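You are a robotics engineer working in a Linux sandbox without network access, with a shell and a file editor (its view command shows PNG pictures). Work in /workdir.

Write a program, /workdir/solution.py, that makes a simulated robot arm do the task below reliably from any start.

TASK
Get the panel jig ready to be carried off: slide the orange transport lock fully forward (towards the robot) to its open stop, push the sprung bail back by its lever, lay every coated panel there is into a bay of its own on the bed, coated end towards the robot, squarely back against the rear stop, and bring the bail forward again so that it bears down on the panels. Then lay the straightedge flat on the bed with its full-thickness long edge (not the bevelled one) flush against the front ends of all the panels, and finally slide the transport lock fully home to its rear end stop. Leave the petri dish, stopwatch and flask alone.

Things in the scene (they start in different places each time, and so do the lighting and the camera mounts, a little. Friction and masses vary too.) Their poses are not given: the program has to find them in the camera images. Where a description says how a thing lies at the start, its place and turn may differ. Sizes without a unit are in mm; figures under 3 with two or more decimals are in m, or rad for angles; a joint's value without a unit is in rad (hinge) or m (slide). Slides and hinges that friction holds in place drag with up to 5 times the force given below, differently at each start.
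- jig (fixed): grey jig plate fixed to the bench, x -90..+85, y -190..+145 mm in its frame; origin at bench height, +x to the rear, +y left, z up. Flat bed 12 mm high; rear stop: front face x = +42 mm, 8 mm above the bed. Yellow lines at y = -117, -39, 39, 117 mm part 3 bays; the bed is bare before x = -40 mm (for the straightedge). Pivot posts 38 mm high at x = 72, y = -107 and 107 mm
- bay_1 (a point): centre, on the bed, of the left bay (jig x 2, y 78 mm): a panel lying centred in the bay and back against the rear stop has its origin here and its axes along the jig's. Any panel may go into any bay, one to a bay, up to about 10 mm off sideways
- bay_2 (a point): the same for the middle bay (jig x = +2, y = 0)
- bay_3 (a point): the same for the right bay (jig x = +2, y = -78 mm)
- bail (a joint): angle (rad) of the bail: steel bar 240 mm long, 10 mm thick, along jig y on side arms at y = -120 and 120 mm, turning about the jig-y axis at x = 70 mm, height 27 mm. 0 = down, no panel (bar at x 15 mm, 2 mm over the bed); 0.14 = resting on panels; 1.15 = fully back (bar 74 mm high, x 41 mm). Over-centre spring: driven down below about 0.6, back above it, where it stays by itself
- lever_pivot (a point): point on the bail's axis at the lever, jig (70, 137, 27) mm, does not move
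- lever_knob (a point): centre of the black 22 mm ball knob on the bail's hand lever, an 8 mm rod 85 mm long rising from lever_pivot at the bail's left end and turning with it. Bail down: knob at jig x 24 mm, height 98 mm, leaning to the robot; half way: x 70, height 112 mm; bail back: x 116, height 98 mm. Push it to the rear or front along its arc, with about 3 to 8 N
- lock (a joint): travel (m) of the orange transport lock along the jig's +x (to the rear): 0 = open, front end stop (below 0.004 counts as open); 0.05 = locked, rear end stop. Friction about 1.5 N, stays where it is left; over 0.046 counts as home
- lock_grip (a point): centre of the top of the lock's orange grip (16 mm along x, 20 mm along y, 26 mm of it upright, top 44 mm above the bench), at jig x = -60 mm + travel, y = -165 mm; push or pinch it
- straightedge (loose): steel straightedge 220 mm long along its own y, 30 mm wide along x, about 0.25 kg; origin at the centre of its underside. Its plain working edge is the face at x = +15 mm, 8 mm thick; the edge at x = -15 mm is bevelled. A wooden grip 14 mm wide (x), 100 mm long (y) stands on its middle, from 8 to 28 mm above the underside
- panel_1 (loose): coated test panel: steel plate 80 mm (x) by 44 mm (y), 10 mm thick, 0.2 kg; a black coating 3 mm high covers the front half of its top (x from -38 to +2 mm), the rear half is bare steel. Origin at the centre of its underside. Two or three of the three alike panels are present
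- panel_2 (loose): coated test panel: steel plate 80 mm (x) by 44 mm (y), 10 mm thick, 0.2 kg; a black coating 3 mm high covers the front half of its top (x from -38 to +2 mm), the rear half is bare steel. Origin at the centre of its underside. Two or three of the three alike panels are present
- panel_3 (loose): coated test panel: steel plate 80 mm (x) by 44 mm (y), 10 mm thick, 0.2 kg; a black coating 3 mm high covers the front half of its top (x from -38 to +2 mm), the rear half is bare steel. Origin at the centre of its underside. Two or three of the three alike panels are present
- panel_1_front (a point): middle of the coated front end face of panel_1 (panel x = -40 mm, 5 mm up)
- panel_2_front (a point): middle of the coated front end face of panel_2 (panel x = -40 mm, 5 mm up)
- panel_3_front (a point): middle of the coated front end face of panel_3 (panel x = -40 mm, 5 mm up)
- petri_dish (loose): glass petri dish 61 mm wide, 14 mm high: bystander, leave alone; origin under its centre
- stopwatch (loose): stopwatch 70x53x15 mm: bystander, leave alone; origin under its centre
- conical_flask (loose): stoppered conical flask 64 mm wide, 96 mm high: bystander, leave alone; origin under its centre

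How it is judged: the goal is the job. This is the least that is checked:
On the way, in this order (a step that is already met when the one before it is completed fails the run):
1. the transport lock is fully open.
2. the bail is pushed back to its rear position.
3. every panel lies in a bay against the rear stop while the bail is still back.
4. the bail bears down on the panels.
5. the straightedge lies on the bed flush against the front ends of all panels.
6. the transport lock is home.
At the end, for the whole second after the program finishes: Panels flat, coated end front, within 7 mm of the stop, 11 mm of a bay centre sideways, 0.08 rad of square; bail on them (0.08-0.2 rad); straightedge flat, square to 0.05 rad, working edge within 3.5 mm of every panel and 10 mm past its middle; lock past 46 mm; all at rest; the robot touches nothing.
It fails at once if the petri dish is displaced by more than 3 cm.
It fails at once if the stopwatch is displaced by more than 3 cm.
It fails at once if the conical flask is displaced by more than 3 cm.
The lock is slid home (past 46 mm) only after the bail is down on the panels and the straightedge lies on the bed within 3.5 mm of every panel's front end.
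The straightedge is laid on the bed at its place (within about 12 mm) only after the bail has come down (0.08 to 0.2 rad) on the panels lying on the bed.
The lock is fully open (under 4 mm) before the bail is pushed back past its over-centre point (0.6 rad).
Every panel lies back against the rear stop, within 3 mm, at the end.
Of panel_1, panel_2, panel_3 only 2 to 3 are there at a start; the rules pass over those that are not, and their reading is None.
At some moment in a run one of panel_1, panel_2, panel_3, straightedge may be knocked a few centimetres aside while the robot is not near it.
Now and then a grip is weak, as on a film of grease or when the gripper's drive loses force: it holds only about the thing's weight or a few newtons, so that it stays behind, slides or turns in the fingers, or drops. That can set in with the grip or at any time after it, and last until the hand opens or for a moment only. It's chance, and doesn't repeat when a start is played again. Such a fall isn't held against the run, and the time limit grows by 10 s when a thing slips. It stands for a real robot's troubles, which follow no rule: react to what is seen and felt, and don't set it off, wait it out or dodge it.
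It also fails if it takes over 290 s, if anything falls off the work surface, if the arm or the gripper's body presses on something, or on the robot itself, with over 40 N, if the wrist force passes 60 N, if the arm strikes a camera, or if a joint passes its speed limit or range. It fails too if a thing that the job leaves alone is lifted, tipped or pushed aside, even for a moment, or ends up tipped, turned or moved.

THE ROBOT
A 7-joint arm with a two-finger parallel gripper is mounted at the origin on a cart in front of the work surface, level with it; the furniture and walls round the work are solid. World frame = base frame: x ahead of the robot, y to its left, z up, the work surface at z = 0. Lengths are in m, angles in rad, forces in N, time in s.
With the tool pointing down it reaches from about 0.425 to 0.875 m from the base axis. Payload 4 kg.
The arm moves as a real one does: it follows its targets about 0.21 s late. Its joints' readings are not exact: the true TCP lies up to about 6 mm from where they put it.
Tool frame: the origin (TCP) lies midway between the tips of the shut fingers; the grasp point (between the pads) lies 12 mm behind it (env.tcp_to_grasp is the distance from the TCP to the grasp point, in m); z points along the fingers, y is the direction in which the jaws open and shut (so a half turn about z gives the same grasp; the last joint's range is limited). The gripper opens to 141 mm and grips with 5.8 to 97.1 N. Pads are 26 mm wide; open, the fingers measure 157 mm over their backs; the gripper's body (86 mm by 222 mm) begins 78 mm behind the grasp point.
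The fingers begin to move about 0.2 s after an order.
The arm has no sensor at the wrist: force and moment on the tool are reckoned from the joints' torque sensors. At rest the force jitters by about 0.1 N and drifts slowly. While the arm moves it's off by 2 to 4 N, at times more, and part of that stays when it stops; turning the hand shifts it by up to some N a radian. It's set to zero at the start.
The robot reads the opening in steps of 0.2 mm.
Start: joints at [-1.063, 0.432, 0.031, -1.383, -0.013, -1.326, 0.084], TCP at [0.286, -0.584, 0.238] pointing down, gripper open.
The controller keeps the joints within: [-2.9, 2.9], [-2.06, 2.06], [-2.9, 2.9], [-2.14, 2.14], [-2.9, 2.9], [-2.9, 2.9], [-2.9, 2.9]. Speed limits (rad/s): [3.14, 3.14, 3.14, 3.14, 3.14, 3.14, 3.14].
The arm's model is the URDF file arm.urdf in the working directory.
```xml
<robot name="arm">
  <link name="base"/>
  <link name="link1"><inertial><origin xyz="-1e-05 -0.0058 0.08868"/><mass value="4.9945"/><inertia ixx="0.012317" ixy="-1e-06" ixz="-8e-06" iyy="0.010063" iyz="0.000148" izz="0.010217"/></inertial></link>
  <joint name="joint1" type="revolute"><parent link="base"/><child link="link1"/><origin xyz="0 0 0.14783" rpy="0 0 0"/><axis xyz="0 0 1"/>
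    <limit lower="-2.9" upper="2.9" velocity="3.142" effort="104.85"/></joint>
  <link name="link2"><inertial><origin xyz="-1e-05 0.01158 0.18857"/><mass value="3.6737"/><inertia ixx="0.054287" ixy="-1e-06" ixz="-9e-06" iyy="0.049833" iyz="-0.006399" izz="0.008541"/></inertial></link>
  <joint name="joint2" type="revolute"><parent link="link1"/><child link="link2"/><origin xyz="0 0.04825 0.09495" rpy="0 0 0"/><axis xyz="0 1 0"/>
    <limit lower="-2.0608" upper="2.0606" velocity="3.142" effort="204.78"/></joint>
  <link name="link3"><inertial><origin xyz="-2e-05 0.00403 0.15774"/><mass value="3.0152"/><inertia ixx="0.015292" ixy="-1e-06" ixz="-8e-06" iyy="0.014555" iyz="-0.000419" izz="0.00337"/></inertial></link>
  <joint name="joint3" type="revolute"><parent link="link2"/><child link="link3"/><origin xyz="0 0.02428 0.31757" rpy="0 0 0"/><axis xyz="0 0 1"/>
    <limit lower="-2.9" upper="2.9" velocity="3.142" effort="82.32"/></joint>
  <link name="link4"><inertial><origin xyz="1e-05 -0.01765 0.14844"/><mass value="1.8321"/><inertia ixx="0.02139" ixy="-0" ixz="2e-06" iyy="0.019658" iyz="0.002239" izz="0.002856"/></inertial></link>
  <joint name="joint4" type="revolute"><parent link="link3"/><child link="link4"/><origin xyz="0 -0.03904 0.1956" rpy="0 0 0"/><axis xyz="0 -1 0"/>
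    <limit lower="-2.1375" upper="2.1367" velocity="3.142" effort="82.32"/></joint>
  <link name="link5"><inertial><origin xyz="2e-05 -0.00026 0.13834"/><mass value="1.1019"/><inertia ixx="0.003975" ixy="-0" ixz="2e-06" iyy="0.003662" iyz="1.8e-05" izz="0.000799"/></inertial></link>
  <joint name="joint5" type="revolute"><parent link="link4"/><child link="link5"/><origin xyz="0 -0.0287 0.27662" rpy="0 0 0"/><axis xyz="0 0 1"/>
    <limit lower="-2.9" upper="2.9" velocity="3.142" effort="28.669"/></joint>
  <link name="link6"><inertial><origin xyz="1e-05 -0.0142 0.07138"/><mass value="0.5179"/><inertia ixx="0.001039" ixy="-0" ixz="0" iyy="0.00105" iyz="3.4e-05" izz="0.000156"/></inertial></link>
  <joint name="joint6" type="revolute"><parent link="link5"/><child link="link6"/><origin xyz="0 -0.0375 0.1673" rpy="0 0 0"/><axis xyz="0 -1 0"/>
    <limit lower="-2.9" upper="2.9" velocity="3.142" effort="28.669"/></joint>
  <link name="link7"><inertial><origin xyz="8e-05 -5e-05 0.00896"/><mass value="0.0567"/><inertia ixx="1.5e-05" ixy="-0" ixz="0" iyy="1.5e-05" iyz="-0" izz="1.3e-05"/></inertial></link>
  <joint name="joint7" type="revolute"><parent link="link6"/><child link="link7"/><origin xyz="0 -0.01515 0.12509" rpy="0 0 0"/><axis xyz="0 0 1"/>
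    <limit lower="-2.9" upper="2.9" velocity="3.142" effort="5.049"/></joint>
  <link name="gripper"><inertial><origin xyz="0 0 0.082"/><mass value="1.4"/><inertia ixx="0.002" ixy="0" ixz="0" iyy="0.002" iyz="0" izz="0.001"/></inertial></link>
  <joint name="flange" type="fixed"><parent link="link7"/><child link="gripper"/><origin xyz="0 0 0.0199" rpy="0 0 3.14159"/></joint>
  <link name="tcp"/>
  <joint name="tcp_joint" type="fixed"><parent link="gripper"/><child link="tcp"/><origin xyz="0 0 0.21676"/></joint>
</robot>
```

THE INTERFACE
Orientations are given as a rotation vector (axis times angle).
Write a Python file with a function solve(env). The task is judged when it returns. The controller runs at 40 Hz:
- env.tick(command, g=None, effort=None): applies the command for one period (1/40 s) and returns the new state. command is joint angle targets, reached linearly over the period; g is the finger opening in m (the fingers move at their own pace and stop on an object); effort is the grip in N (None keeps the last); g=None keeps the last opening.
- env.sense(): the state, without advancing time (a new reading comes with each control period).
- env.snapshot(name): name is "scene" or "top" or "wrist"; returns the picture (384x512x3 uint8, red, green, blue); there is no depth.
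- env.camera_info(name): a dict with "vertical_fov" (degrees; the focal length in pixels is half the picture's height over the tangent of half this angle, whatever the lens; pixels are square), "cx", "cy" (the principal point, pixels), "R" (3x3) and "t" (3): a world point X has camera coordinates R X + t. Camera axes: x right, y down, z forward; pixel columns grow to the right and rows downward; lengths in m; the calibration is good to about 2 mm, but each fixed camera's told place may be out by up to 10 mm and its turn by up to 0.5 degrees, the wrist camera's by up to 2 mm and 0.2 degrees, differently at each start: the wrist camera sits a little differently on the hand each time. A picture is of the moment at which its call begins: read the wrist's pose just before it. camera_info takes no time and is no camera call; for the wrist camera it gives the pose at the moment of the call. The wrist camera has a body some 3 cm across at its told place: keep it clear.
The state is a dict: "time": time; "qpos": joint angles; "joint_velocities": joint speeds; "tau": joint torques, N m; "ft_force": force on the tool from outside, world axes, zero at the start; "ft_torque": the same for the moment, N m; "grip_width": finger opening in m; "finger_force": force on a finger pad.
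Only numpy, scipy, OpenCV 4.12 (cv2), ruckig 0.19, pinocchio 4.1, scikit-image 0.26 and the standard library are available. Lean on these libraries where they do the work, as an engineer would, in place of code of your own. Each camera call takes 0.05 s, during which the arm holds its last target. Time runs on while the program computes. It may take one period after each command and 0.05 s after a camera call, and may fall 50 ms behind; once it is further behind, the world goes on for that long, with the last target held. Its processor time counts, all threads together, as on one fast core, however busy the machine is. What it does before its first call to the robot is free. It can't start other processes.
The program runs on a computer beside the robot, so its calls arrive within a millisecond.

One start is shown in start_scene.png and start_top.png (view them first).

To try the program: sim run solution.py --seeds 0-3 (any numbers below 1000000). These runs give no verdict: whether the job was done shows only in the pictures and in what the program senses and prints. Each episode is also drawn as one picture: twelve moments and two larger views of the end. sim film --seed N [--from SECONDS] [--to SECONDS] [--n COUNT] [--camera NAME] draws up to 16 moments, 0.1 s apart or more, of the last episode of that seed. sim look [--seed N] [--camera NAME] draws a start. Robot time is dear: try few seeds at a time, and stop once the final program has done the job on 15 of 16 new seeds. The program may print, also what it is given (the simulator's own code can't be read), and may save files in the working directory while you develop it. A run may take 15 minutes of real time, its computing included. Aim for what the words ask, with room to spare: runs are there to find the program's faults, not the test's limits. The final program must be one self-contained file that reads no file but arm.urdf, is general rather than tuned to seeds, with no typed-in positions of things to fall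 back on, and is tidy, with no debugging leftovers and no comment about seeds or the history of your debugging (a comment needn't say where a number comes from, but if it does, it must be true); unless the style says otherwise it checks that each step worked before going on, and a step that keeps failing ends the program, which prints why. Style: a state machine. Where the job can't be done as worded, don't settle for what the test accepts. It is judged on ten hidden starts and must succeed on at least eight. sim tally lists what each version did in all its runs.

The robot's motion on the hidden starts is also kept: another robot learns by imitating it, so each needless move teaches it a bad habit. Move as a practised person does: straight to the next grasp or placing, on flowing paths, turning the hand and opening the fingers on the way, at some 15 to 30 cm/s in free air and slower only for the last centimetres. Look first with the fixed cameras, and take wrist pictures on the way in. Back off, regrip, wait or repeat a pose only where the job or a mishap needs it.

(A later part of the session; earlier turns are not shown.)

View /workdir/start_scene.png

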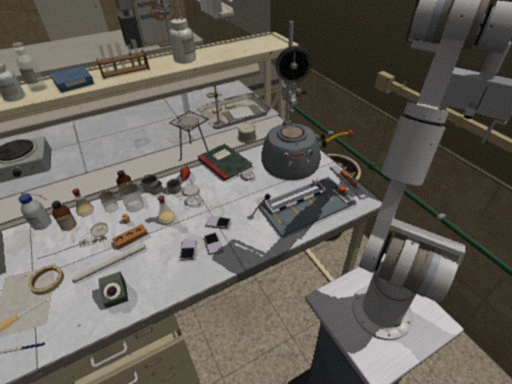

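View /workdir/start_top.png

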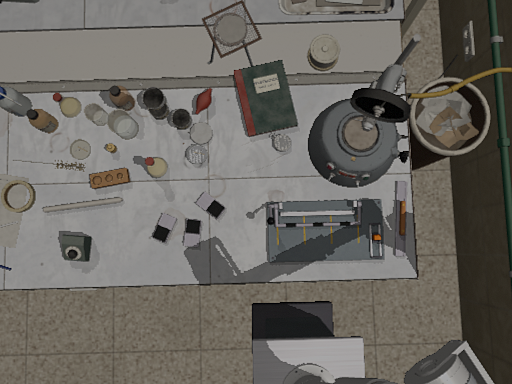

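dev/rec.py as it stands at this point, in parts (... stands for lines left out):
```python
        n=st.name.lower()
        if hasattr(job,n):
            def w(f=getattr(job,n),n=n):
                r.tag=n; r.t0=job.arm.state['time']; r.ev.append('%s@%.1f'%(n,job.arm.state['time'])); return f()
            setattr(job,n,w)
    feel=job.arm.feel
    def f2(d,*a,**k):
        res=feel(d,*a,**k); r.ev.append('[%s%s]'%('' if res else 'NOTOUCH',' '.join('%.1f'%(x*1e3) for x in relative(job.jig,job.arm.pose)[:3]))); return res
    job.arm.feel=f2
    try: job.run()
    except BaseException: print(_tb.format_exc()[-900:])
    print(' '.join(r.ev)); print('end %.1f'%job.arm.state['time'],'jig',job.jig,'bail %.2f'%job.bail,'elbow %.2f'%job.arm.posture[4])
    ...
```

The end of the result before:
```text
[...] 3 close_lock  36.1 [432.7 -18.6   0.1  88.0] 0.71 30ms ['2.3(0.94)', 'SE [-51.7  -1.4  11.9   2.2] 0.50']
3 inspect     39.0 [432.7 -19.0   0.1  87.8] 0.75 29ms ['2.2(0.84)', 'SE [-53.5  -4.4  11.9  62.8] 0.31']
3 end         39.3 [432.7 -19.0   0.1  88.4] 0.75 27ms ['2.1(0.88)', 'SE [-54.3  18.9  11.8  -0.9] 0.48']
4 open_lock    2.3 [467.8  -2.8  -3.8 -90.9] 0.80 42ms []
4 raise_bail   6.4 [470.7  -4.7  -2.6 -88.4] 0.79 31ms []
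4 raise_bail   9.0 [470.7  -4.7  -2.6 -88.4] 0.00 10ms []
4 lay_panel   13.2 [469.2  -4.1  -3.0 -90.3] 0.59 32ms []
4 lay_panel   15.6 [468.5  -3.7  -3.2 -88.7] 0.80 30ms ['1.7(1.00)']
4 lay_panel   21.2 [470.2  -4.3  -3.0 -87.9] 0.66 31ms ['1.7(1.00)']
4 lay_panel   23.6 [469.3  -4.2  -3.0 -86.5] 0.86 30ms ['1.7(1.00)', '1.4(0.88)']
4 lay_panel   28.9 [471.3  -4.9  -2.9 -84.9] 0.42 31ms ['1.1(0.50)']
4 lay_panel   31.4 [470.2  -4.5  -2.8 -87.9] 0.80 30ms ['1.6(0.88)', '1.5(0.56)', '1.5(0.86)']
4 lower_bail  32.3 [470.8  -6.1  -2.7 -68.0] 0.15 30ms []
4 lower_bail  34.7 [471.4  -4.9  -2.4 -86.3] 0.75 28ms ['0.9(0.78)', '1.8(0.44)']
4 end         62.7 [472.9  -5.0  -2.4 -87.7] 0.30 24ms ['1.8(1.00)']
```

```bash
cd /workdir; cat > dev/t6.py <<'E'
from t5 import *
for r in sys.argv[1:]:
    ticks,shots=load(r)
    for s in shots:
        if s['n']!='wrist': continue
        v=view(s); hand=K.pose(s['s']['qpos']); j=s['jig']; w=s['s']['grip_width']; t=s['s']['time']
        if s['tag']=='fetch_panel':
            p=min(s['panels'],key=lambda p:np.linalg.norm(p[:2]-hand[:2])); t0=time.process_time()
            for sc,poses,ev in find_panels(v,lambda _:p[2],p[:3]):
                q=poses[ev.argmax()]; print(r,t,'panel %.2f'%sc,np.sort(ev)*10,'d',relative(p,q)*1e3,'dz %.1f'%((refine_panel(v,q,.003,.03)[0][2]-q[2])*1e3),int((time.process_time()-t0)*1e3))
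        if s['tag']=='fetch_straightedge':
            q=find_straightedge(v,lambda _:j[2],s['se'][:3])
            print(r,t,'SE',None if q is None else (relative(s['se'],q)*1e3,bevel_evidence(v,compose(q,yaw=np.pi*(abs(relative(s['se'],q)[3])>2))),(fit_edges(v,v.orange,outline(WOODEN_GRIP,to_local(q,v.eye),.005),q,.004,.15,.03)[0][2]-q[2])*1e3))
        if s['tag']=='lay_panel' and w<.046:
            g=compose(hand,z=-ON_PANEL); q,h=refine_panel(v,g,.008); print(r,t,'   held',relative(g,q)*1e3,h)
        if s['tag']=='lay_straightedge' and w<.016:
            g=compose(hand,z=-ON_STRAIGHTEDGE,yaw=np.pi/2); q,h=refine_straightedge(v,g); print(r,t,'   held SE',relative(g,q)*1e3,h)
E
python dev/t6.py 0 1 3 4
```

```text
0 11.375 panel 0.94 [0.2 0.6 1.1 8.3] d [ -1.3   3.4  -0.0 -14.3] dz -7.7 46
0 14.5    held [-1.7 -0.0  0.0 16.0] 0.4375
0 18.8 panel 0.93 [0.3 0.8 3.1 9.3] d [ 0.4  3.8 -0.0 29.9] dz -7.1 43
0 22.125    held [-1.4 -0.0  0.0 -0.8] 0.4375
0 26.2583 panel 0.93 [0.3 0.9 2.7 8.1] d [ 2.7  0.7 -0.0  8.2] dz -6.5 42
0 29.1333    held [-0.4  0.0  0.0 -3.4] 0.4375
0 37.0167 SE (array([ 0.1,  0.8, -0.2, 28.5]), np.float32(0.19133759), np.float64(-12.839131066096694))
0 40.1667    held SE [-0.6  0.0 -0.0 -8.6] 0.391304347826087
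1 9.9833 panel 0.78 [0.3 0.4 0.4 9.3] d [ -6.3 -16.5  -0.0  -5.2] dz -3.2 41
1 13.1583    held [-0.2 -0.0  0.0  6.6] 0.4375
1 17.6333 panel 0.87 [0.0 0.1 3.8 9.8] d [  1.1   8.4  -0.0 -33.6] dz -4.4 43
1 20.6583    held [-1.4 -0.0  0.0  0.7] 0.4375
1 23.3333 panel 0.77 [0.0 3.3 3.3 8.8] d [-0.0  0.1 -0.0  5.6] dz -4.0 43
1 25.0833    held [-1.2 -0.0  0.0  2.6] 0.4375
1 27.6667 panel 0.75 [0.0 3.3 3.3 9.0] d [ 0.4  0.0 -0.0 10.4] dz -4.3 44
1 29.4167    held [-1.3 -0.0  0.0  2.8] 0.4375
1 32.0083 panel 0.72 [0.0 3.3 3.3 9.4] d [ 0.9  0.1 -0.0  6.0] dz -4.4 43
1 33.7583    held [-1.3 -0.0  0.0  4.1] 0.4375
1 36.3583 panel 0.69 [0.0 3.3 3.3 8.8] d [ 1.0  0.1 -0.0 -4.1] dz -4.6 43
1 38.1083    held [-1.3  0.0  0.0 -2.9] 0.4375
1 47.5833 panel 0.71 [0.0 1.4 4.4 9.8] d [ 2.3 -1.8 -0.0 -9.6] dz -6.6 55
1 49.3333    held [-1.0 -0.0  0.0  2.1] 0.4375
1 57.2 SE (array([-2.6,  1.0,  0.3, 37.2]), np.float32(0.08779931), np.float64(-42.5213286057747))
1 60.1    held SE [ 1.5  0.9 -0.0 -1.0] 0.34782608695652173
3 9.9 panel 0.86 [0.0 0.3 3.7 9.0] d [-1.8  4.3 -0.0 -2.3] dz -6.6 42
3 13.175    held [ 0.7  0.0 -0.0  0.6] 0.4375
3 18.15 panel 0.91 [0.6 0.9 3.9 8.8] d [ 2.9 -3.5 -0.0 -6.7] dz -5.3 45
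3 21.65    held [-0.1 -0.0  0.0  7.3] 0.4375
3 29.1917 SE (array([    6.3,     6.8,    -0.4, -3130.7]), np.float32(0.2719524), np.float64(-36.23140273387287))
3 32.2417    held SE [ 0.0  0.4 -0.0 -7.4] 0.43478260869565216
4 10.1333 panel 0.87 [0.2 1.2 3.8 9.7] d [ -0.3 -10.1  -0.0   6.2] dz -7.1 75
4 13.2083    held [0.0 0.0 0.0 2.5] 0.4375
4 17.7917 panel 0.85 [0.0 1.2 3.3 8.9] d [ 5.4  8.9 -0.0  1.9] dz -8.3 113
4 17.7917 panel 0.36 [0.0 0.3 0.8 1.4] d [ -16.0  -46.2   -0.0 1565.1] dz 23.1 131
4 21.1667    held [-0.3 -0.0  0.0  0.4] 0.4375
4 25.6917 panel 0.89 [0.8 2.3 3.2 9.1] d [ 1.1 -3.4 -0.0  0.9] dz -3.3 74
4 28.8917    held [0.0 0.0 0.0 0.5] 0.4375
4 36.4667 SE (array([  -12.1,    -3.2,    -2.8, -3095.1]), np.float32(0.07963705), np.float64(-60.269871549511855))
4 41.2083 SE (array([  -12.1,    -3.3,    -2.8, -3093.4]), np.float32(0.07649875), np.float64(-52.82782182314897))
4 45.9417 SE (array([  -12.1,    -3.4,    -2.8, -3093.8]), np.float32(0.08545971), np.float64(-58.09487846900286))
4 50.6917 SE (array([  -12.0,    -3.2,    -2.8, -3093.7]), np.float32(0.09145856), np.float64(-65.62020327472285))
4 55.4333 SE (array([  -12.2,    -3.1,    -2.8, -3091.7]), np.float32(0.093185425), np.float64(-56.54824358166659))
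4 60.1667 SE (array([  -12.1,    -3.2,    -2.8, -3095.5]), np.float32(0.09955907), np.float64(-55.665095804946375))
```

```bash
cd /workdir; sed -n '/^# -* the job/,$p' solution.py > /dev/null; python - <<'E'
s=open('solution.py').read()
i=s.index("# ---------------------------------------------------------------- the job")
s=s[:i]+'''# ---------------------------------------------------------------- the job

class State(Enum):
    SURVEY = auto()
    OPEN_LOCK = auto()
    RAISE_BAIL = auto()
    FETCH_PANEL = auto()
    FREE_PANEL = auto()
    LAY_PANEL = auto()
    LOWER_BAIL = auto()
    FETCH_STRAIGHTEDGE = auto()
    LAY_STRAIGHTEDGE = auto()
    PARK_STRAIGHTEDGE = auto()
    CLOSE_LOCK = auto()
    INSPECT = auto()
    RECOVER = auto()
    DONE = auto()


@dataclass(eq=False)
class Panel:
    pose: np.ndarray
    bay: float = None           # y of the bay in which it was seen seated
    disturbed: bool = False     # it has slipped or been knocked, and may not lie flat

    @property
    def coating(self):
        return compose(self.pose, COATING_X)[:2]


@dataclass
class Grasp:
    """How the hand holds a panel: by its sides, shifted along it, or by its ends."""
    shift: float
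    opening: float
    by_ends: bool = False

    @property
    def width(self):
        return 2 * PANEL[1 if self.by_ends else 3]

    @property
    def symmetry(self):
        return np.pi if self.by_ends else 2 * np.pi

    def hand(self, panel_pose):
        return compose(panel_pose, self.shift, z=ON_PANEL, yaw=np.pi / 2 if self.by_ends else 0.0)


GRASPS = [Grasp(shift, opening) for shift in (0.0, -0.008, 0.008, -0.016, -0.024)
          for opening in (0.066, 0.054)] + [Grasp(0.0, 0.096, by_ends=True)]


def straightedge_hand(pose):
    return compose(pose, z=ON_STRAIGHTEDGE, yaw=np.pi / 2)


class Job:
    """The state machine.  Each state acts, checks the outcome and names the next state."""

    def __init__(self, env):
        self.env, self.arm = env, Arm(env)
        self.jig = None
        self.top_correction = None          # takes the top camera's places to the wrist camera's
        self.lock, self.bail = LOCK_TRAVEL, 0.0
        self.panels, self.stoppers = [], []
        self.panel = self.grasp = None      # the panel being handled, and how it is held
        self.straightedge = self.parking = None
        self.straightedge_laid = self.straightedge_disturbed = False
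        self.bevel = 0.0                    # evidence that the straightedge's heading is right
        self.spin = 0.0                     # the hand's yaw, less that of the grasp on its load
        self.failed = self.mishap = None

    def run(self):
        state, visits = State.SURVEY, Counter()
        while state is not State.DONE:
            visits[state] += 1
            per_panel = state in (State.FETCH_PANEL, State.LAY_PANEL, State.RECOVER)
            if visits[state] > MAX_TRIES * (2 if per_panel else 1):
                print(f"Giving up: {state.name} has come round too often.  Last mishap: {self.mishap}.")
                return
            try:
                state = getattr(self, state.name.lower())()
            except Mishap as mishap:
                print(f"{self.arm.state['time']:.1f} s, {state.name}: {mishap}.")
                self.failed, self.mishap = state, mishap
                state = State.SURVEY if state is State.SURVEY else State.RECOVER

    def next_state(self):
        """The first thing that is still to be done, going by what was last seen and felt."""
        if self.clamped and self.straightedge_laid:
            return State.INSPECT if self.lock == LOCK_TRAVEL else State.CLOSE_LOCK
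        if self.lock > 0:
            return State.OPEN_LOCK
        if self.clamped or self.on_plate(self.straightedge):
            return State.FETCH_STRAIGHTEDGE
        if self.bail != BAIL_BACK:
            return State.RAISE_BAIL
        return State.LOWER_BAIL if self.seated else State.FETCH_PANEL

    # ------------------------------------------------------------ keeping track of things

    @property
    def seated(self):
        return all(panel.bay is not None for panel in self.panels)

    @property
    def clamped(self):
        return self.seated and self.bail == BAIL_ON_PANELS

    @property
    def rearwards(self):
        return turn(self.jig[3])[:, 0]

    def on_plate(self, point):
        x, y, _ = to_local(self.jig, point[:3])
        return PLATE_X[0] < x < PLATE_X[1] and PLATE_Y[0] < y < PLATE_Y[1]

    def support(self, point):
        """Height of the surface under a point."""
        return self.jig[2] + (BED if self.on_plate(point) else 0.0)

    def fixed_view(self, name):
        correction = self.top_correction if name == "top" else None
        return View(self.env.camera_info(name), self.env.snapshot(name), correction)

    def look_at_jig(self):
        """A wrist picture; the jig's pose is refitted to it, as the arm's error varies with posture."""
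        view = self.arm.look()
        first = self.top_correction is None
        pose, share = refine_jig(view, self.jig, *((0.026, 0.01) if first else (0.006, 0.0005)))
        if share > 0.3:
            if first:
                self.top_correction = pose[:3] - self.jig[:3]
                for place in [*(panel.pose for panel in self.panels), *self.stoppers, self.straightedge]:
                    place[:3] += self.top_correction
                self.parking = self.straightedge.copy()
            self.jig = pose
        elif first:
            raise Mishap("the wrist camera does not see the jig's lines")
        return view

    def read_bail(self, view):
        """Take the bail's angle from a picture; near one of its resting angles, it is that one."""
        angle = measure_bail(view, self.jig)
        if angle is not None:
            rests = (BAIL_ON_PANELS if any(self.on_plate(p.pose) for p in self.panels) else 0.0, BAIL_BACK)
            self.bail = next((rest for rest in rests if abs(rest - angle) < 0.09), angle)

    def bay_of(self, pose):
        """The bay in which a panel with this pose is seated, if it is."""
        x, y, _, yaw = relative(self.jig, pose)
        bay = min(BAYS_Y, key=lambda centre: abs(centre - y))
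        return bay if abs(x - BAY_X) < 0.002 and abs(y - bay) < 0.008 and abs(yaw) < 0.045 else None

    def track_panels(self, view, around=None, close_up=None):
        """Update the panels that a picture shows to have moved, and the `close_up` one in any case.

        Returns the panels that were seen.
        """
        found = [item for item in find_panels(view, self.support, around) if item[0] > 0.3]
        centres = np.reshape([compose(poses[0], COATING_X)[:2] for _, poses, _ in found], (-1, 2))
        distances = np.array([np.linalg.norm(centres - panel.coating, axis=1) for panel in self.panels])
        seen = []
        for i, j in zip(*linear_sum_assignment(np.minimum(distances, 0.25))):
            panel, (score, poses, evidence) = self.panels[i], found[j]
            if distances[i, j] > 0.02 and (score < 0.45 or evidence.max() < 0.4):
                continue
            seen.append(panel)
            moved = min(displacement(panel.pose, pose) for pose in poses) > KNOCK
            if moved or panel is close_up:
                agreement = np.cos([pose[3] - panel.pose[3] for pose in poses])
                panel.pose = poses[np.argmax(evidence + 0.15 * agreement)]
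                panel.bay = self.bay_of(panel.pose) if panel is close_up else None
                panel.disturbed |= moved and any(self.on_plate(p) for p in to_world(panel.pose, corners(PANEL)))
        return seen

    def check_panels(self, view, panels):
        """Notice any of the panels that has been knocked out of place."""
        for panel in panels:
            pose, share = refine_panel(view, panel.pose, 0.006)
            if share < 0.6 or displacement(panel.pose, pose) > KNOCK:
                self.track_panels(view, panel.pose[:3])

    def track_straightedge(self, view, around=None, close_up=False):
        """Update the straightedge if it has moved or is seen `close_up`; False if it is not seen."""
        pose = find_straightedge(view, self.support, around)
        if pose is None:
            return False
        pose[3] = self.straightedge[3] + wrap(2 * (pose[3] - self.straightedge[3])) / 2
        if close_up or displacement(self.straightedge, pose) > KNOCK:
            pose[2] = max(self.support(p) for p in to_world(pose, outline(BLADE, pitch=0.02)[:, :3]))
            self.straightedge, self.straightedge_laid = pose, close_up and self.is_flush(pose)
            self.straightedge_disturbed |= pose[2] > self.jig[2] + BED / 2
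        return True

    def watch(self, straightedge=True):
        """Check from above that nothing has been knocked out of place."""
        view = self.fixed_view("top")
        self.check_panels(view, self.panels)
        if straightedge:
            self.track_straightedge(view, self.straightedge[:3])

    def weigh_bevel(self, view, weight=1.0):
        """Add what a picture shows of the bevel, and reverse the heading if the sum says so."""
        self.bevel += weight * bevel_evidence(view, self.straightedge)
        if self.bevel < 0:
            self.straightedge, self.bevel = compose(self.straightedge, yaw=np.pi), -self.bevel

    def is_flush(self, pose):
        """Whether a straightedge with this pose lies along the front of every panel."""
        x, y, _, yaw = relative(self.jig, pose)
        gaps = [PANEL_FRONTS_X - x - BLADE[1] + yaw * (panel.bay - y)
                for panel in self.panels if panel.bay is not None]
        return bool(gaps) and np.max(np.abs(gaps)) < 0.0025 and abs(y) < 0.014 and abs(yaw) < 0.035

    # ------------------------------------------------------------ choosing grasps and routes

    def clearance(self, panel, grasp):
        """The room that a grasp leaves round the fingers and their carriages."""
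        hand, knob = grasp.hand(panel.pose), knob_at(self.bail)
        tall = np.array([to_world(self.jig, knob), *self.stoppers])
        room = [box_gap(hand, CARRIAGE_HALF, grasp.opening / 2 + CARRIAGE_LENGTH, tall).min() - STOPPER_RADIUS]
        low = [to_world(other.pose, grid(np.linspace(*PANEL[:2], 17), np.linspace(*PANEL[2:4], 10), [0]))
               for other in self.panels if other is not panel]
        low += [to_world(self.jig, np.linspace(PIVOT, knob, 12)), to_world(self.jig, outline(BAIL_ZONE)[:, :3])]
        if not self.on_plate(panel.pose):
            low.append(to_world(self.jig, outline((*PLATE_X, *PLATE_Y, 0, BED))[:, :3]))
        for side in (-1, 1):
            finger = compose(hand, y=side * (grasp.opening + FINGER_THICKNESS) / 2)
            room.append(box_gap(finger, PAD_HALF, FINGER_THICKNESS / 2, np.vstack(low)).min())
        return min(room)

    def choose_grasp(self, panel):
        """The plainest grasp that has room, or else the one with the most."""
        return max(GRASPS, key=lambda grasp: min(self.clearance(panel, grasp), 0.004))

    def choose_bay(self, panel):
        """The nearest free bay for a panel on the bed, else the farthest; a pair takes the outer ones."""
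        others = [relative(self.jig, p.pose)[1] for p in self.panels if p is not panel and self.on_plate(p.pose)]
        room = {bay: min([abs(bay - y) for y in others] + [0.064]) for bay in BAYS_Y}
        y = relative(self.jig, panel.pose)[1]
        if self.on_plate(panel.pose):
            return max(BAYS_Y, key=lambda bay: (room[bay], -abs(bay - y)))
        return max(BAYS_Y, key=lambda bay: (room[bay], len(self.panels) == 3 or bay != 0, abs(bay - y)))

    def low_route(self, start, end):
        """Waypoints that take a panel low round lever, bail and flask; None if it must go over them."""
        posts = [(to_world(self.jig, (x, 0.130, 0)), 0.062) for x in (0.058, 0.090, 0.120)]
        posts += [(to_world(self.jig, (PIVOT[0], y, 0)), 0.060) for y in np.linspace(-0.1, 0.1, 5)]
        posts += [(stopper, FLASK_RADIUS + 0.045) for stopper in self.stoppers]
        bends = [to_world(self.jig, (x, y, 0))[:2] for x, y in ((-0.02, 0.16), (-0.02, 0.20), (0.0, 0.25))]
        for route in [[]] + [[bend] for bend in bends]:
            points = [start[:2], *route, end[:2]]
            path = np.vstack([np.linspace(a, b, 30) for a, b in zip(points, points[1:])])
            if all(np.linalg.norm(path - post[:2], axis=1).min()
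                   >= min(radius, np.linalg.norm(start[:2] - post[:2]) - 0.002) for post, radius in posts):
                return route
        return None

    # ------------------------------------------------------------ getting about

    def rise(self, height=CRUISE, lead=0.04):
        """Start straight up to a height over the bench; returns with `lead` still to go."""
        if self.arm.goal[2] < self.jig[2] + height - 0.005:
            self.arm.move(at_height(self.arm.goal, self.jig[2] + height))
        self.arm.run(lead)

    def fly_to(self, hover, work, opening, symmetry=2 * np.pi, near=0.025):
        """Cross over and sink towards `hover`, in a posture that also reaches the `work` poses.

        Returns, with the hand still moving, as soon as it is `near` the spot.
        """
        arm = self.arm
        spin, elbow = arm.plan([hover, *work], symmetry)
        hover = hover + (0, 0, 0, spin)
        arm.fingers(opening, FIRM_GRIP)
        arm.move(at_height(hover, np.clip(arm.goal[2], hover[2], hover[2] + 0.06)), elbow=elbow)
        arm.run(0.07)
        arm.move(hover, SPEED / 3)
        arm.run_until(lambda: arm.offset()[0] < near)

    def descend(self, pose, margin, speed):
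        """Line up over `pose` and go down briskly; returns on nearing the height `margin` above it."""
        arm = self.arm
        arm.move(at_height(pose, arm.goal[2]))
        arm.run(0.35 * max(arm.goal[2] - pose[2] - margin, 0.01) + abs(arm.remaining()[2]))
        arm.move(at_height(pose, min(pose[2] + margin, arm.goal[2])), speed)
        arm.run(speed * 0.05)

    def sink_to(self, pose, wary=False, near=0.013):
        """Take the empty hand down to `pose`, or to just short of what the fingers land on."""
        arm = self.arm
        self.descend(pose, WARY_MARGIN if wary else 0.006, SPEED * 0.7)
        if wary:
            arm.run()
            arm.feel(DOWN, arm.goal[2] - pose[2], 5.0, relief=0.002)
        else:
            arm.move(pose, 2 * CREEP_DOWN)
            arm.run_until(lambda: arm.offset()[1] < near)

    def take_hold(self, pose, effort=FIRM_GRIP, wary=False):
        """Go down to `pose` and start to close the fingers."""
        arm = self.arm
        self.sink_to(pose, wary)
        before = arm.force(6)
        arm.fingers(0.0, effort)
        arm.run_until(lambda: arm.force()[2] - before[2] > 7.0 or arm.offset()[1] < 0.001, 0.3)
        if arm.force()[2] - before[2] > 7.0:
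            arm.halt(DOWN, 0.001)

    def set_down(self, pose, wary=False):
        """Lower the load until it rests, which should be at about `pose`."""
        margin = WARY_MARGIN if wary else 0.004
        self.descend(pose, margin, SPEED / 2)
        self.arm.run(0.003)
        self.arm.effort = LIGHT_GRIP
        if not self.arm.feel(DOWN, margin + 0.008, 4.0, relief=0.0009):
            raise Mishap("the load did not come to rest")

    def step_aside(self):
        """Uncover the place under the hand for the top camera."""
        side = -1 if relative(self.jig, self.arm.goal)[1] > -0.05 else 1
        aside = compose(self.jig, 0.0, 0.28 * side, CRUISE)
        self.rise(lead=0.015)
        self.arm.move(aside, elbow=self.arm.plan([aside])[1])
        self.arm.run_until(lambda: self.arm.offset()[0] < 0.02)

    # ------------------------------------------------------------ states: looking

    def survey(self):
        """Find everything with the fixed cameras."""
        top, scene = self.fixed_view("top"), self.fixed_view("scene")
        jig = find_jig(top)
        if jig is None:
            raise Mishap("the jig is not seen")
        self.jig = refine_jig(top, jig, 0.004, 1e-5)[0]
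        self.stoppers = find_stoppers(top)
        self.panels = []
        for score, poses, evidence in find_panels(top, self.support):
            centre = compose(poses[0], COATING_X)[:3]
            for second_score, others, second_evidence in find_panels(scene, self.support, centre):
                if np.linalg.norm(compose(others[0], COATING_X)[:3] - centre) < 0.035:
                    score += second_score / 2
                    quarter_turns = round(wrap(others[0][3] - poses[0][3]) / (np.pi / 2))
                    evidence = evidence + np.roll(second_evidence, quarter_turns)
            if score > 0.6:
                self.panels.append(Panel(poses[evidence.argmax()]))
        if len(self.panels) not in (2, 3):
            raise Mishap(f"{len(self.panels)} panels are seen")
        for view in (top, scene):
            self.straightedge = find_straightedge(view, self.support)
            if self.straightedge is not None:
                self.weigh_bevel(view, 0.3)
                return State.OPEN_LOCK
        raise Mishap("the straightedge is not seen")

    def inspect(self):
        """A last look, while the hand leaves the lock, at the finished jig."""
        view = self.arm.look()
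        travel = measure_lock(view, self.jig)
        if travel is not None and travel < LOCK_TRAVEL - 0.005:
            self.lock = travel
        self.arm.run()
        self.watch()
        state = self.next_state()
        return State.DONE if state is State.INSPECT else state

    # ------------------------------------------------------------ states: lock and bail

    def open_lock(self):
        self.reach_for_lock(0.0)
        self.push_lock(0.0)
        self.rise(0.075, 0.025)
        return self.next_state()

    def close_lock(self):
        self.reach_for_lock(LOCK_TRAVEL)
        self.watch()
        if self.clamped and self.straightedge_laid:
            self.push_lock(LOCK_TRAVEL)
        self.rise(0.12, 0.005)
        return self.next_state()

    def pusher(self, travel, target, gap=0.0, z=ON_LOCK):
        """Where the shut fingers stand to push the lock from `travel` towards an end stop."""
        behind = LOCK_GRIP[1] + PAD_HALF + gap
        return compose(self.jig, LOCK_OPEN_X + travel + (-behind if target else behind), LOCK_Y, z)

    def reach_for_lock(self, target):
        hover = self.pusher(self.lock, target, 0.008, 0.065) if target else compose(self.jig, -0.015, LOCK_Y, 0.125)
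        self.fly_to(hover, [self.pusher(self.lock, target, 0.008), self.pusher(target, target)], 0.0)
        view = self.look_at_jig()
        travel = measure_lock(view, self.jig)
        if travel is not None and self.lock > 0:
            self.lock = np.clip(travel, 0.001, LOCK_TRAVEL - 0.001)
        self.sink_to(self.pusher(self.lock, target, 0.008))

    def push_lock(self, target):
        """Push the lock along until its end stop is felt."""
        arm, sense = self.arm, 1.0 if target else -1.0
        push = sense * self.rearwards
        arm.move(self.pusher(target, target, 0.003), 0.08)
        arm.run(0.002)
        stopped = arm.feel(push, 0.022, 9.0)
        short = (self.pusher(target, target) - arm.pose)[:3] @ push
        arm.move(arm.goal - np.append(push * 0.005, 0))
        arm.run(0.003)
        if not stopped or abs(short) > 0.005:
            self.lock = target - sense * (LOCK_TRAVEL - 0.003)
            raise Mishap("the lock's end stop was not felt where it should be")
        self.lock = target

    def raise_bail(self):
        self.pinch_knob(BAIL_BACK)
        self.swing_bail(BAIL_BACK)
        return self.next_state()

    def lower_bail(self):
        self.pinch_knob(BAIL_ON_PANELS)
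        self.swing_bail(BAIL_ON_PANELS if self.seated else BAIL_BACK)
        return self.next_state()

    def knob_hand(self, angle, above=0.0):
        return compose(self.jig, *(knob_at(angle) + (0, 0, above - BELOW_KNOB)))

    def pinch_knob(self, target):
        """Pinch the knob along its turning axis, so that it can turn between the pads."""
        self.fly_to(self.knob_hand(self.bail, 0.055), [self.knob_hand(self.bail), self.knob_hand(target)], 0.044)
        self.read_bail(self.look_at_jig())
        self.take_hold(self.knob_hand(self.bail), KNOB_GRIP)
        if target != BAIL_BACK:
            self.watch(straightedge=False)
        self.arm.await_grip(2 * KNOB_RADIUS)

    def swing_bail(self, target):
        """Lead the knob along its arc all the way, so that the spring cannot snap the bail over."""
        arm = self.arm
        arm.move(self.knob_hand(target), 0.14, arch=LEVER_LENGTH * (1 - np.cos((target - self.bail) / 2)))
        arm.run(0.001)
        arm.fingers(0.044)
        arm.tick()
        self.bail = target
        self.watch(straightedge=target != BAIL_BACK)
        self.rise(lead=0.015)
        self.read_bail(arm.look())
        if self.bail != target:
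            raise Mishap(f"the bail stands at {self.bail:.2f} rad")

    # ------------------------------------------------------------ states: panels

    def fetch_panel(self):
        arm = self.arm
        self.panel = panel = min((p for p in self.panels if p.bay is None),
                                 key=lambda p: (not self.on_plate(p.pose), np.linalg.norm(p.pose[:2] - arm.goal[:2])))
        grasp = self.choose_grasp(panel)
        hand = grasp.hand(panel.pose)
        self.fly_to(at_height(hand, hand[2] + 0.085), [hand], grasp.opening, grasp.symmetry)
        view = self.look_at_jig() if self.on_plate(panel.pose) else arm.look()
        if panel not in self.track_panels(view, panel.pose[:3], close_up=panel):
            raise NotSeen("the panel is not where it was")
        self.grasp = grasp = self.choose_grasp(panel)
        hand = arm.nearest_turn(grasp.hand(panel.pose), grasp.symmetry)
        if panel.bay is not None or displacement(arm.goal, hand) > 0.035:
            self.rise(CRUISE - 0.02, 0.015)
            return self.next_state()
        if self.clearance(panel, grasp) < 0.001:
            return State.FREE_PANEL
        arm.fingers(grasp.opening)
        self.take_hold(hand, wary=panel.disturbed)
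        arm.await_grip(grasp.width)
        self.spin = hand[3] - grasp.hand(panel.pose)[3]
        return State.LAY_PANEL

    def free_panel(self):
        """No grasp has room: hook the shut fingers behind the coating's step and draw the panel out."""
        arm, panel = self.arm, self.panel
        hook = arm.nearest_turn(compose(panel.pose, COATING[1] + PAD_HALF + 0.003, z=PANEL[5]), np.pi / 2)
        hook = arm.nearest_turn(compose(hook, yaw=panel.pose[3] - hook[3]), np.pi)
        arm.fingers(0.0)
        arm.run_until(lambda: arm.state["grip_width"] < 0.02)
        self.sink_to(at_height(hook, hook[2] - 0.008), wary=True)
        arm.move(at_height(arm.goal, arm.goal[2] - 0.0015))
        arm.move(arm.goal - np.append(turn(panel.pose[3])[:, 0] * 0.042, 0), 0.06)
        arm.run_until(lambda: arm.offset()[0] < 0.003)
        panel.pose = compose(panel.pose, -0.036)
        self.rise(CRUISE - 0.02, 0.02)
        return State.FETCH_PANEL

    def lay_panel(self):
        """Carry the panel to a bay, set it down and slide it back until the stop is felt.

        A panel held by its ends, or one that has shifted in the fingers, is only set down in front
        of its bay, to be taken again by its sides.
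        """
        arm, panel, grasp = self.arm, self.panel, self.grasp
        bay = self.choose_bay(panel)

        def hand(short):
            pose = grasp.hand(compose(self.jig, BAY_X - short, bay, BED))
            return np.append(pose[:3], wrap(pose[3] + self.spin))

        short = 0.034 if grasp.by_ends else 0.005
        self.carry_panel(hand(short + 0.006))
        view = self.look_at_jig()
        expected = compose(self.view_of_load(view), -grasp.shift, z=-ON_PANEL)
        pose, share = refine_panel(view, expected, 0.008)
        shifted = not grasp.by_ends and (share < 0.2 or displacement(expected, pose) > 0.005)
        short = 0.034 if shifted else short
        self.set_down(hand(short), wary=shifted or panel.disturbed)
        provisional = shifted or grasp.by_ends
        if not provisional:
            arm.feel(self.rearwards, short + 0.012, 5.0)
        arm.fingers(grasp.width + 0.016)
        arm.tick()
        panel.pose, panel.disturbed = compose(self.jig, BAY_X - short * provisional, bay, BED), shifted
        self.check_panels(self.fixed_view("top"), [p for p in self.panels if not self.on_plate(p.pose)])
        arm.await_opening()
        self.rise()
        view = self.look_at_jig()
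        pose, share = refine_panel(view, panel.pose)
        if share > 0.5:
            panel.pose, panel.bay = pose, self.bay_of(pose)
        if panel.bay is None and not provisional:
            raise Mishap("the panel is not seated")
        self.check_panels(view, [p for p in self.panels if p is not panel and p.bay is not None])
        return self.next_state()

    def view_of_load(self, view):
        """The hand's pose in a wrist picture, turned to the heading of the grasp."""
        return view.hand - (0, 0, 0, self.spin)

    def carry_panel(self, place):
        """Take the panel to just above `place`: low, where a slip does least harm, if there is a way."""
        arm, start = self.arm, self.arm.goal
        route = self.low_route(start, place)
        height = CRUISE - 0.015 if route is None else CARRY_LOW
        end = at_height(place, self.jig[2] + height)
        elbow = arm.plan([end, place])[1]
        self.rise(height, 0.02)
        for bend in route or []:
            first, second = np.linalg.norm(bend - start[:2]), np.linalg.norm(end[:2] - bend)
            share = first / (first + second)
            arm.move(np.array([*bend, end[2], start[3] + share * (end[3] - start[3])]),
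                     elbow=arm.posture[4] + share * (elbow - arm.posture[4]))
            arm.run(0.06)
        arm.move(end, elbow=elbow)
        arm.run(0.012)
        if route is None:
            arm.move(at_height(end, self.jig[2] + CARRY_LOW))
            arm.run(0.012)

    # ------------------------------------------------------------ states: straightedge

    def fetch_straightedge(self):
        arm, hand = self.arm, straightedge_hand(self.straightedge)
        self.fly_to(at_height(hand, hand[2] + 0.08), [hand], 0.038, np.pi, near=0.015)
        view = self.look_at_jig() if self.on_plate(hand) else arm.look()
        if not self.track_straightedge(view, self.straightedge[:3], close_up=True):
            raise NotSeen("the straightedge is not where it was")
        self.weigh_bevel(view)
        if self.clamped and self.straightedge_laid:
            return self.next_state()
        hand = arm.nearest_turn(straightedge_hand(self.straightedge), np.pi)
        self.take_hold(hand, wary=self.straightedge_disturbed)
        self.watch(straightedge=False)
        arm.await_grip(2 * WOODEN_GRIP[1])
        self.spin = hand[3] - straightedge_hand(self.straightedge)[3]
        return State.LAY_STRAIGHTEDGE if self.clamped else State.PARK_STRAIGHTEDGE

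    def lay_straightedge(self):
        """Set the straightedge down in front of the panels and slide it back until they are felt."""
        def place(short):
            return compose(self.jig, PANEL_FRONTS_X - BLADE[1] - short, 0, BED)

        arm = self.arm
        self.carry_straightedge(place(0.010))
        view = self.look_at_jig()
        self.check_panels(view, self.panels[:0])
        expected = compose(self.view_of_load(view), z=-ON_STRAIGHTEDGE, yaw=-np.pi / 2)
        pose, share = refine_straightedge(view, expected)
        shifted = share < 0.15 or displacement(expected, pose) > 0.005
        self.set_down(arm.nearest_turn(straightedge_hand(place(0.005)), np.pi), shifted or self.straightedge_disturbed)
        arm.feel(self.rearwards, 0.018, 6.0)
        arm.fingers(0.030)
        self.straightedge, self.straightedge_disturbed = place(0.0), False
        arm.await_opening()
        self.rise(0.11, 0.012)
        view = self.look_at_jig()
        self.straightedge, share = refine_straightedge(view, place(0.0))
        self.straightedge_laid = share > 0.4 and self.is_flush(self.straightedge)
        if not self.straightedge_laid:
            raise Mishap("the straightedge is not flush")
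        return self.next_state()

    def park_straightedge(self):
        """The panels need attention first: leave the straightedge where it was at the start."""
        if self.on_plate(self.straightedge):
            self.set_down(self.carry_straightedge(self.parking), self.straightedge_disturbed)
            self.straightedge = self.parking.copy()
        self.straightedge_laid = False
        self.arm.fingers(0.038)
        self.arm.await_opening()
        self.rise()
        return self.next_state()

    def carry_straightedge(self, place):
        """Take the straightedge over the lock to above `place`; returns the hand's pose for that place.

        It is drawn forwards before it is turned, so that its ends stay in front of the jig's rear edge.
        """
        arm, end = self.arm, straightedge_hand(place)
        end[3] = wrap(end[3] + self.spin)
        elbow = arm.plan([end])[1]
        short_hop = displacement(arm.goal, end) < 0.035
        height = ON_STRAIGHTEDGE + (0.035 if short_hop else LOCK_GRIP[5] + 0.012)
        self.rise(height, 0.035)
        behind = (arm.goal - end)[:3] @ self.rearwards - 0.02
        if behind > 0:
            arm.move(arm.goal - np.append(self.rearwards * behind, 0))
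        arm.run_until(lambda: abs(arm.remaining()[2]) < 0.012)
        arm.move(at_height(end, self.jig[2] + height), elbow=elbow)
        arm.run(0.012)
        return end

    # ------------------------------------------------------------ states: after a mishap

    def recover(self):
        """Free the hand, note where its load has gone, and look for whatever is missing."""
        arm, gripping = self.arm, self.arm.opening == 0
        at_lever = self.failed in (State.RAISE_BAIL, State.LOWER_BAIL)
        if arm.held_width and not at_lever:
            arm.feel(DOWN, arm.goal[2] - self.jig[2], 4.0, relief=0.001)
        below = np.array([*arm.pose[:2], self.support(arm.pose), arm.pose[3] - self.spin])
        if self.failed is State.LAY_PANEL and gripping:
            self.panel.pose = compose(below, -self.grasp.shift, yaw=-np.pi / 2 * self.grasp.by_ends)
        if self.failed in (State.LAY_STRAIGHTEDGE, State.PARK_STRAIGHTEDGE) and gripping:
            self.straightedge, self.straightedge_laid = compose(below, yaw=-np.pi / 2), False
        if self.failed in (State.FETCH_PANEL, State.LAY_PANEL):
            self.panel.disturbed = True
        if self.failed in (State.FETCH_STRAIGHTEDGE, State.LAY_STRAIGHTEDGE, State.PARK_STRAIGHTEDGE):
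            self.straightedge_disturbed = True
        if gripping and arm.state["grip_width"] > 0.010:
            arm.fingers(min(arm.state["grip_width"] + 0.016, 0.14))
            arm.await_opening()
        self.rise(CRUISE - 0.02, 0.02)
        if at_lever or isinstance(self.mishap, NotSeen):
            self.step_aside()
            view = self.fixed_view("top")
            self.track_panels(view)
            self.track_straightedge(view)
            self.read_bail(view)
        return self.next_state()


def solve(env):
    cv2.setNumThreads(1)
    Job(env).run()
'''
open('solution.py','w').write(s)
import sys; sys.path.insert(0,'dev')
from ed import *
P='solution.py'
sub(P,("        self.check_panels(view, self.panels[:0])\n",""),
("        hook = arm.nearest_turn(compose(panel.pose, COATING[1] + PAD_HALF + 0.003, z=PANEL[5]), np.pi / 2)\n        hook = arm.nearest_turn(compose(hook, yaw=panel.pose[3] - hook[3]), np.pi)\n","        hook = arm.nearest_turn(compose(panel.pose, COATING[1] + PAD_HALF + 0.003, z=PANEL[5]), np.pi)\n"),
("correction=(0, 0, 0)):","correction=None):"),
('''        rotation = np.asarray(info["R"])
        shift = np.asarray(info["t"]) - rotation @ correction
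''','''        rotation, shift = np.asarray(info["R"]), np.asarray(info["t"])
        if correction is not None:
            shift = shift - rotation @ correction
'''),
("        self.clear = np.ones(grey.shape, np.float32)\n","        self.clear = np.ones(grey.shape, np.float32)\n        self.hand = None        # of a wrist picture: the hand's pose when it was taken\n"),
("        for corners in parts:\n            view.hide(corners @ hand.rotation.T + hand.translation)\n","        for part in parts:\n            view.hide(part @ hand.rotation.T + hand.translation)\n        view.hand = self.kinematics.pose(state[\"qpos\"])\n"),
("def hide(self, corners):","def hide(self, vertices):"),("self.project(corners).astype","self.project(vertices).astype"),
('''    corners = [(x0, y0), (x1, y0), (x1, y1), (x0, y1)]
    probes = np.vstack([edge((*corners[i - 1], z1), (*corners[i], z1), pitch) for i in range(4)])
''','''    top = corners(box)
    probes = np.vstack([edge(top[i - 1], top[i], pitch) for i in range(4)])
'''),("    x0, x1, y0, y1, z0, z1 = box\n    top","    top"),("> 0, 2] = z0","> 0, 2] = box[4]"),
("def at_height(",'''def displacement(pose, other):
    """How far apart two poses are in the plane; a radian counts 6 cm."""
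    return np.linalg.norm(relative(pose, other) * (1, 1, 0, 0.06))


def corners(box):
    """The corners of a box's top, anticlockwise."""
    x0, x1, y0, y1, _, z = box
    return np.array([(x0, y0, z), (x1, y0, z), (x1, y1, z), (x0, y1, z)])


def at_height('''),
('''        """The hand's distance from its goal, across (a radian counts 0.05 m) and up or down."""
        error = relative(self.goal, self.pose)
        return np.linalg.norm(error * (1, 1, 0, 0.05)), abs(error[2])
''','''        """The hand's distance from its goal, across and up or down."""
        pose = self.pose
        return displacement(self.goal, pose), abs(self.goal[2] - pose[2])

    def nearest_turn(self, pose, symmetry):
        """The same pose with the yaw, among those `symmetry` apart, that the hand is closest to."""
        return pose + (0, 0, 0, symmetry * round((self.goal[3] - pose[3]) / symmetry))
'''),
('''    def fingers(self, opening):
        self.opening, self.held_width = opening, None
''','''    def fingers(self, opening, effort=None):
        self.opening, self.effort, self.held_width = opening, effort or self.effort, None
'''),
("PANEL_FRONTS_X = -0.038\n","PANEL_FRONTS_X = -0.038\n"),
("PANEL = (-0.040,","BAIL_ZONE = (0.036, 0.080, -0.125, 0.125, 0.0, 0.079)      # rear stop, posts and raised bail\nPANEL = (-0.040,"),
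("MAX_TRIES = 6\n","WARY_MARGIN = 0.022                                 # felt for, not flown, when a thing may not lie flat\n\nKNOCK = 0.009                                       # a thing that seems displaced by more has been moved\nMAX_TRIES = 6\nDOWN = np.array([0.0, 0.0, -1.0])\n"),
)
sub('dev/rec.py',("    feel=job.arm.feel\n","    feel=job.arm.feel\n    wb=job.weigh_bevel\n    def w2(v,*a): r.ev.append('bev%.2f'%bevel_evidence(v,job.straightedge)); wb(v,*a)\n    job.weigh_bevel=w2\n"),
("r.ev.append('%s@%.1f'%(n,job.arm.state['time']))","r.ev.append('%s@%.0f'%(''.join(x[:3] for x in n.split('_')),job.arm.state['time']))"))
E
python dev/t_survey.py | cut -c1-150 | head -8; dev/go.sh 1,2,4,5 || true
```

```text
seed 1: ran (39.58 s, 0.46 s of it while the program computed)
  peaks (forces smoothed over 0.04 s; joint_speed as a share of its limit): {'wrist_N': 25.62, 'joint_speed': 0.71}
    sur@0 bev-0.01 opeloc@0 [-37.4 -163.9 30.6] raibai@5 fetpan@9 laypan@11 [-1.8 -78.1 18.2] [1.3 -78.6 18.1] fetpan@15 laypan@19 [-1.7 78.3 16.1] [3.0 77.7 16.1] lowbai@23 fetstr@26 bev0.08 laystr@29 [-57.3 0.8 28.1] [-53.4 -0.8 28.1] cloloc@33 [-28.6 -165.0 30.4] ins@38
    end 38.0 jig [ 0.4554 -0.0339 -0.0009  0.1054] bail 0.14 elbow -0.75
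    panels [[2.9, -77.8, 11.5, -3.3], [2.2, 78.0, 11.6, -1.6]] edge [-49.   -1.6  12.3  -3. ]
seed 2: ran (91.19 s, 0.49 s of it while the program computed)
  peaks (forces smoothed over 0.04 s; joint_speed as a share of its limit): {'wrist_N': 32.99, 'joint_speed': 0.71}
    15.4 s, LAY_PANEL: the load slipped out of the fingers.
    15.6 s, RECOVER: the hand ran into something.
    sur@0 bev0.13 opeloc@0 [-36.9 -164.6 30.2] raibai@5 fetpan@9 laypan@12 rec@15 rec@16 fetpan@16 [NOTOUCH-2.3 -78.8 15.2] laypan@19 [-2.9 -78.0 15.6] [1.9 -78.0 15.6] fetpan@22 laypan@25 [-2.4 0.7 12.0] [8.1 0.7 12.0] fetpan@30 laypan@33 [-2.1 78.8 16.0] [1.8 79.5 16.0] lowbai@38 fetstr@41 bev0.28 laystr@44 [-57.9 0.5 28.6] [-51.6 -0.8 28.4] cloloc@49 [-28.0 -166.1 30.0] ins@53 opeloc@53 [-36.6 -164.8 31.1] fetstr@56 bev0.19 [NOTOUCH-53.1 1.4 27.2] parstr@60 [-55.1 -314.5 14.9] raibai@65 fetpan@69 fetpan@70 lowbai@71 fetstr@75 bev0.28 [NOTOUCH-77.8 -276.3 15.2] laystr@80 [-57.8 0.0 26.5] [-52.1 -0.9 26.5] cloloc@85 [-27.9 -166.3 30.2] ins@89
    end 89.6 jig [ 0.4937  0.0414 -0.0028  0.0284] bail 0.14 elbow -0.30
    panels [[2.9, -79.7, 12.1, -12.6], [3.0, -1.5, 13.0, 2.6], [4.0, 76.0, 13.1, 2.0]] edge [-48.7   3.   13.8  10.2]
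seed 4: ran (47.65 s, 0.3 s of it while the program computed)
  peaks (forces smoothed over 0.04 s; joint_speed as a share of its limit): {'wrist_N': 19.24, 'joint_speed': 0.71}
    sur@0 bev-0.05 opeloc@0 [-38.4 -164.5 31.6] raibai@5 fetpan@9 laypan@11 [-1.8 -77.8 16.1] [2.0 -78.1 16.1] fetpan@15 laypan@19 [-1.5 -0.2 15.8] [1.5 0.0 15.7] fetpan@23 laypan@27 [-2.5 78.4 15.8] [1.5 79.1 15.6] lowbai@31 fetstr@34 bev0.19 laystr@38 [-58.1 -0.1 28.1] [-52.3 -1.4 28.1] cloloc@42 [-30.0 -164.9 30.9] ins@46
    end 46.1 jig [ 0.4683 -0.003  -0.0029 -0.0913] bail 0.14 elbow -0.75
    panels [[2.1, -0.8, 12.0, 1.7], [2.1, -78.9, 11.9, 3.2], [3.3, 77.6, 12.1, 8.1]] edge [-51.6  -1.1  12.5   4.7]
seed 5: ran (47.18 s, 0.62 s of it while the program computed)
  peaks (forces smoothed over 0.04 s; joint_speed as a share of its limit): {'wrist_N': 22.33, 'joint_speed': 0.71}
    sur@0 bev-0.07 opeloc@0 [-39.5 -164.2 31.5] raibai@5 fetpan@9 laypan@12 [-2.4 -77.6 16.3] [2.4 -77.7 16.4] fetpan@16 laypan@19 [-2.2 0.1 15.2] [1.9 0.4 15.2] fetpan@23 laypan@26 [-2.6 77.3 16.3] [2.4 78.3 16.2] lowbai@30 fetstr@34 bev-0.21 laystr@37 [-58.2 0.3 28.2] [-52.2 -0.5 28.3] cloloc@41 [-30.9 -165.5 30.3] ins@45
    end 45.5 jig [ 0.4992  0.0531 -0.0026  0.0439] bail 0.14 elbow -0.30
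    panels [[2.4, -1.0, 12.2, -0.1], [1.8, -78.6, 11.9, -1.1], [2.7, 77.7, 12.0, 4.6]] edge [-52.9  -0.8  12.4   5.9]
seed 1 drawn, picture: /workdir/pics/film_87_1.png
seed 2 drawn, picture: /workdir/pics/film_87_2.png
seed 4 drawn, picture: /workdir/pics/film_87_4.png
seed 5 drawn, picture: /workdir/pics/film_87_5.png
4 run
Traceback (most recent call last):
  File "/workdir/dev/t_survey.py", line 14, in <module>
    o.append('(%d,%d) %s%d %s el%.1f %dms'%(*(relative(j.jig,p.pose)[:2]*1e3),'LEN' if g.lengthwise else 's',g.shift*1e3,'HIGH' if r is None else len(r),el,t1*1e3))
                                                                                       ^^^^^^^^^^^^
AttributeError: 'Grasp' object has no attribute 'lengthwise'
```

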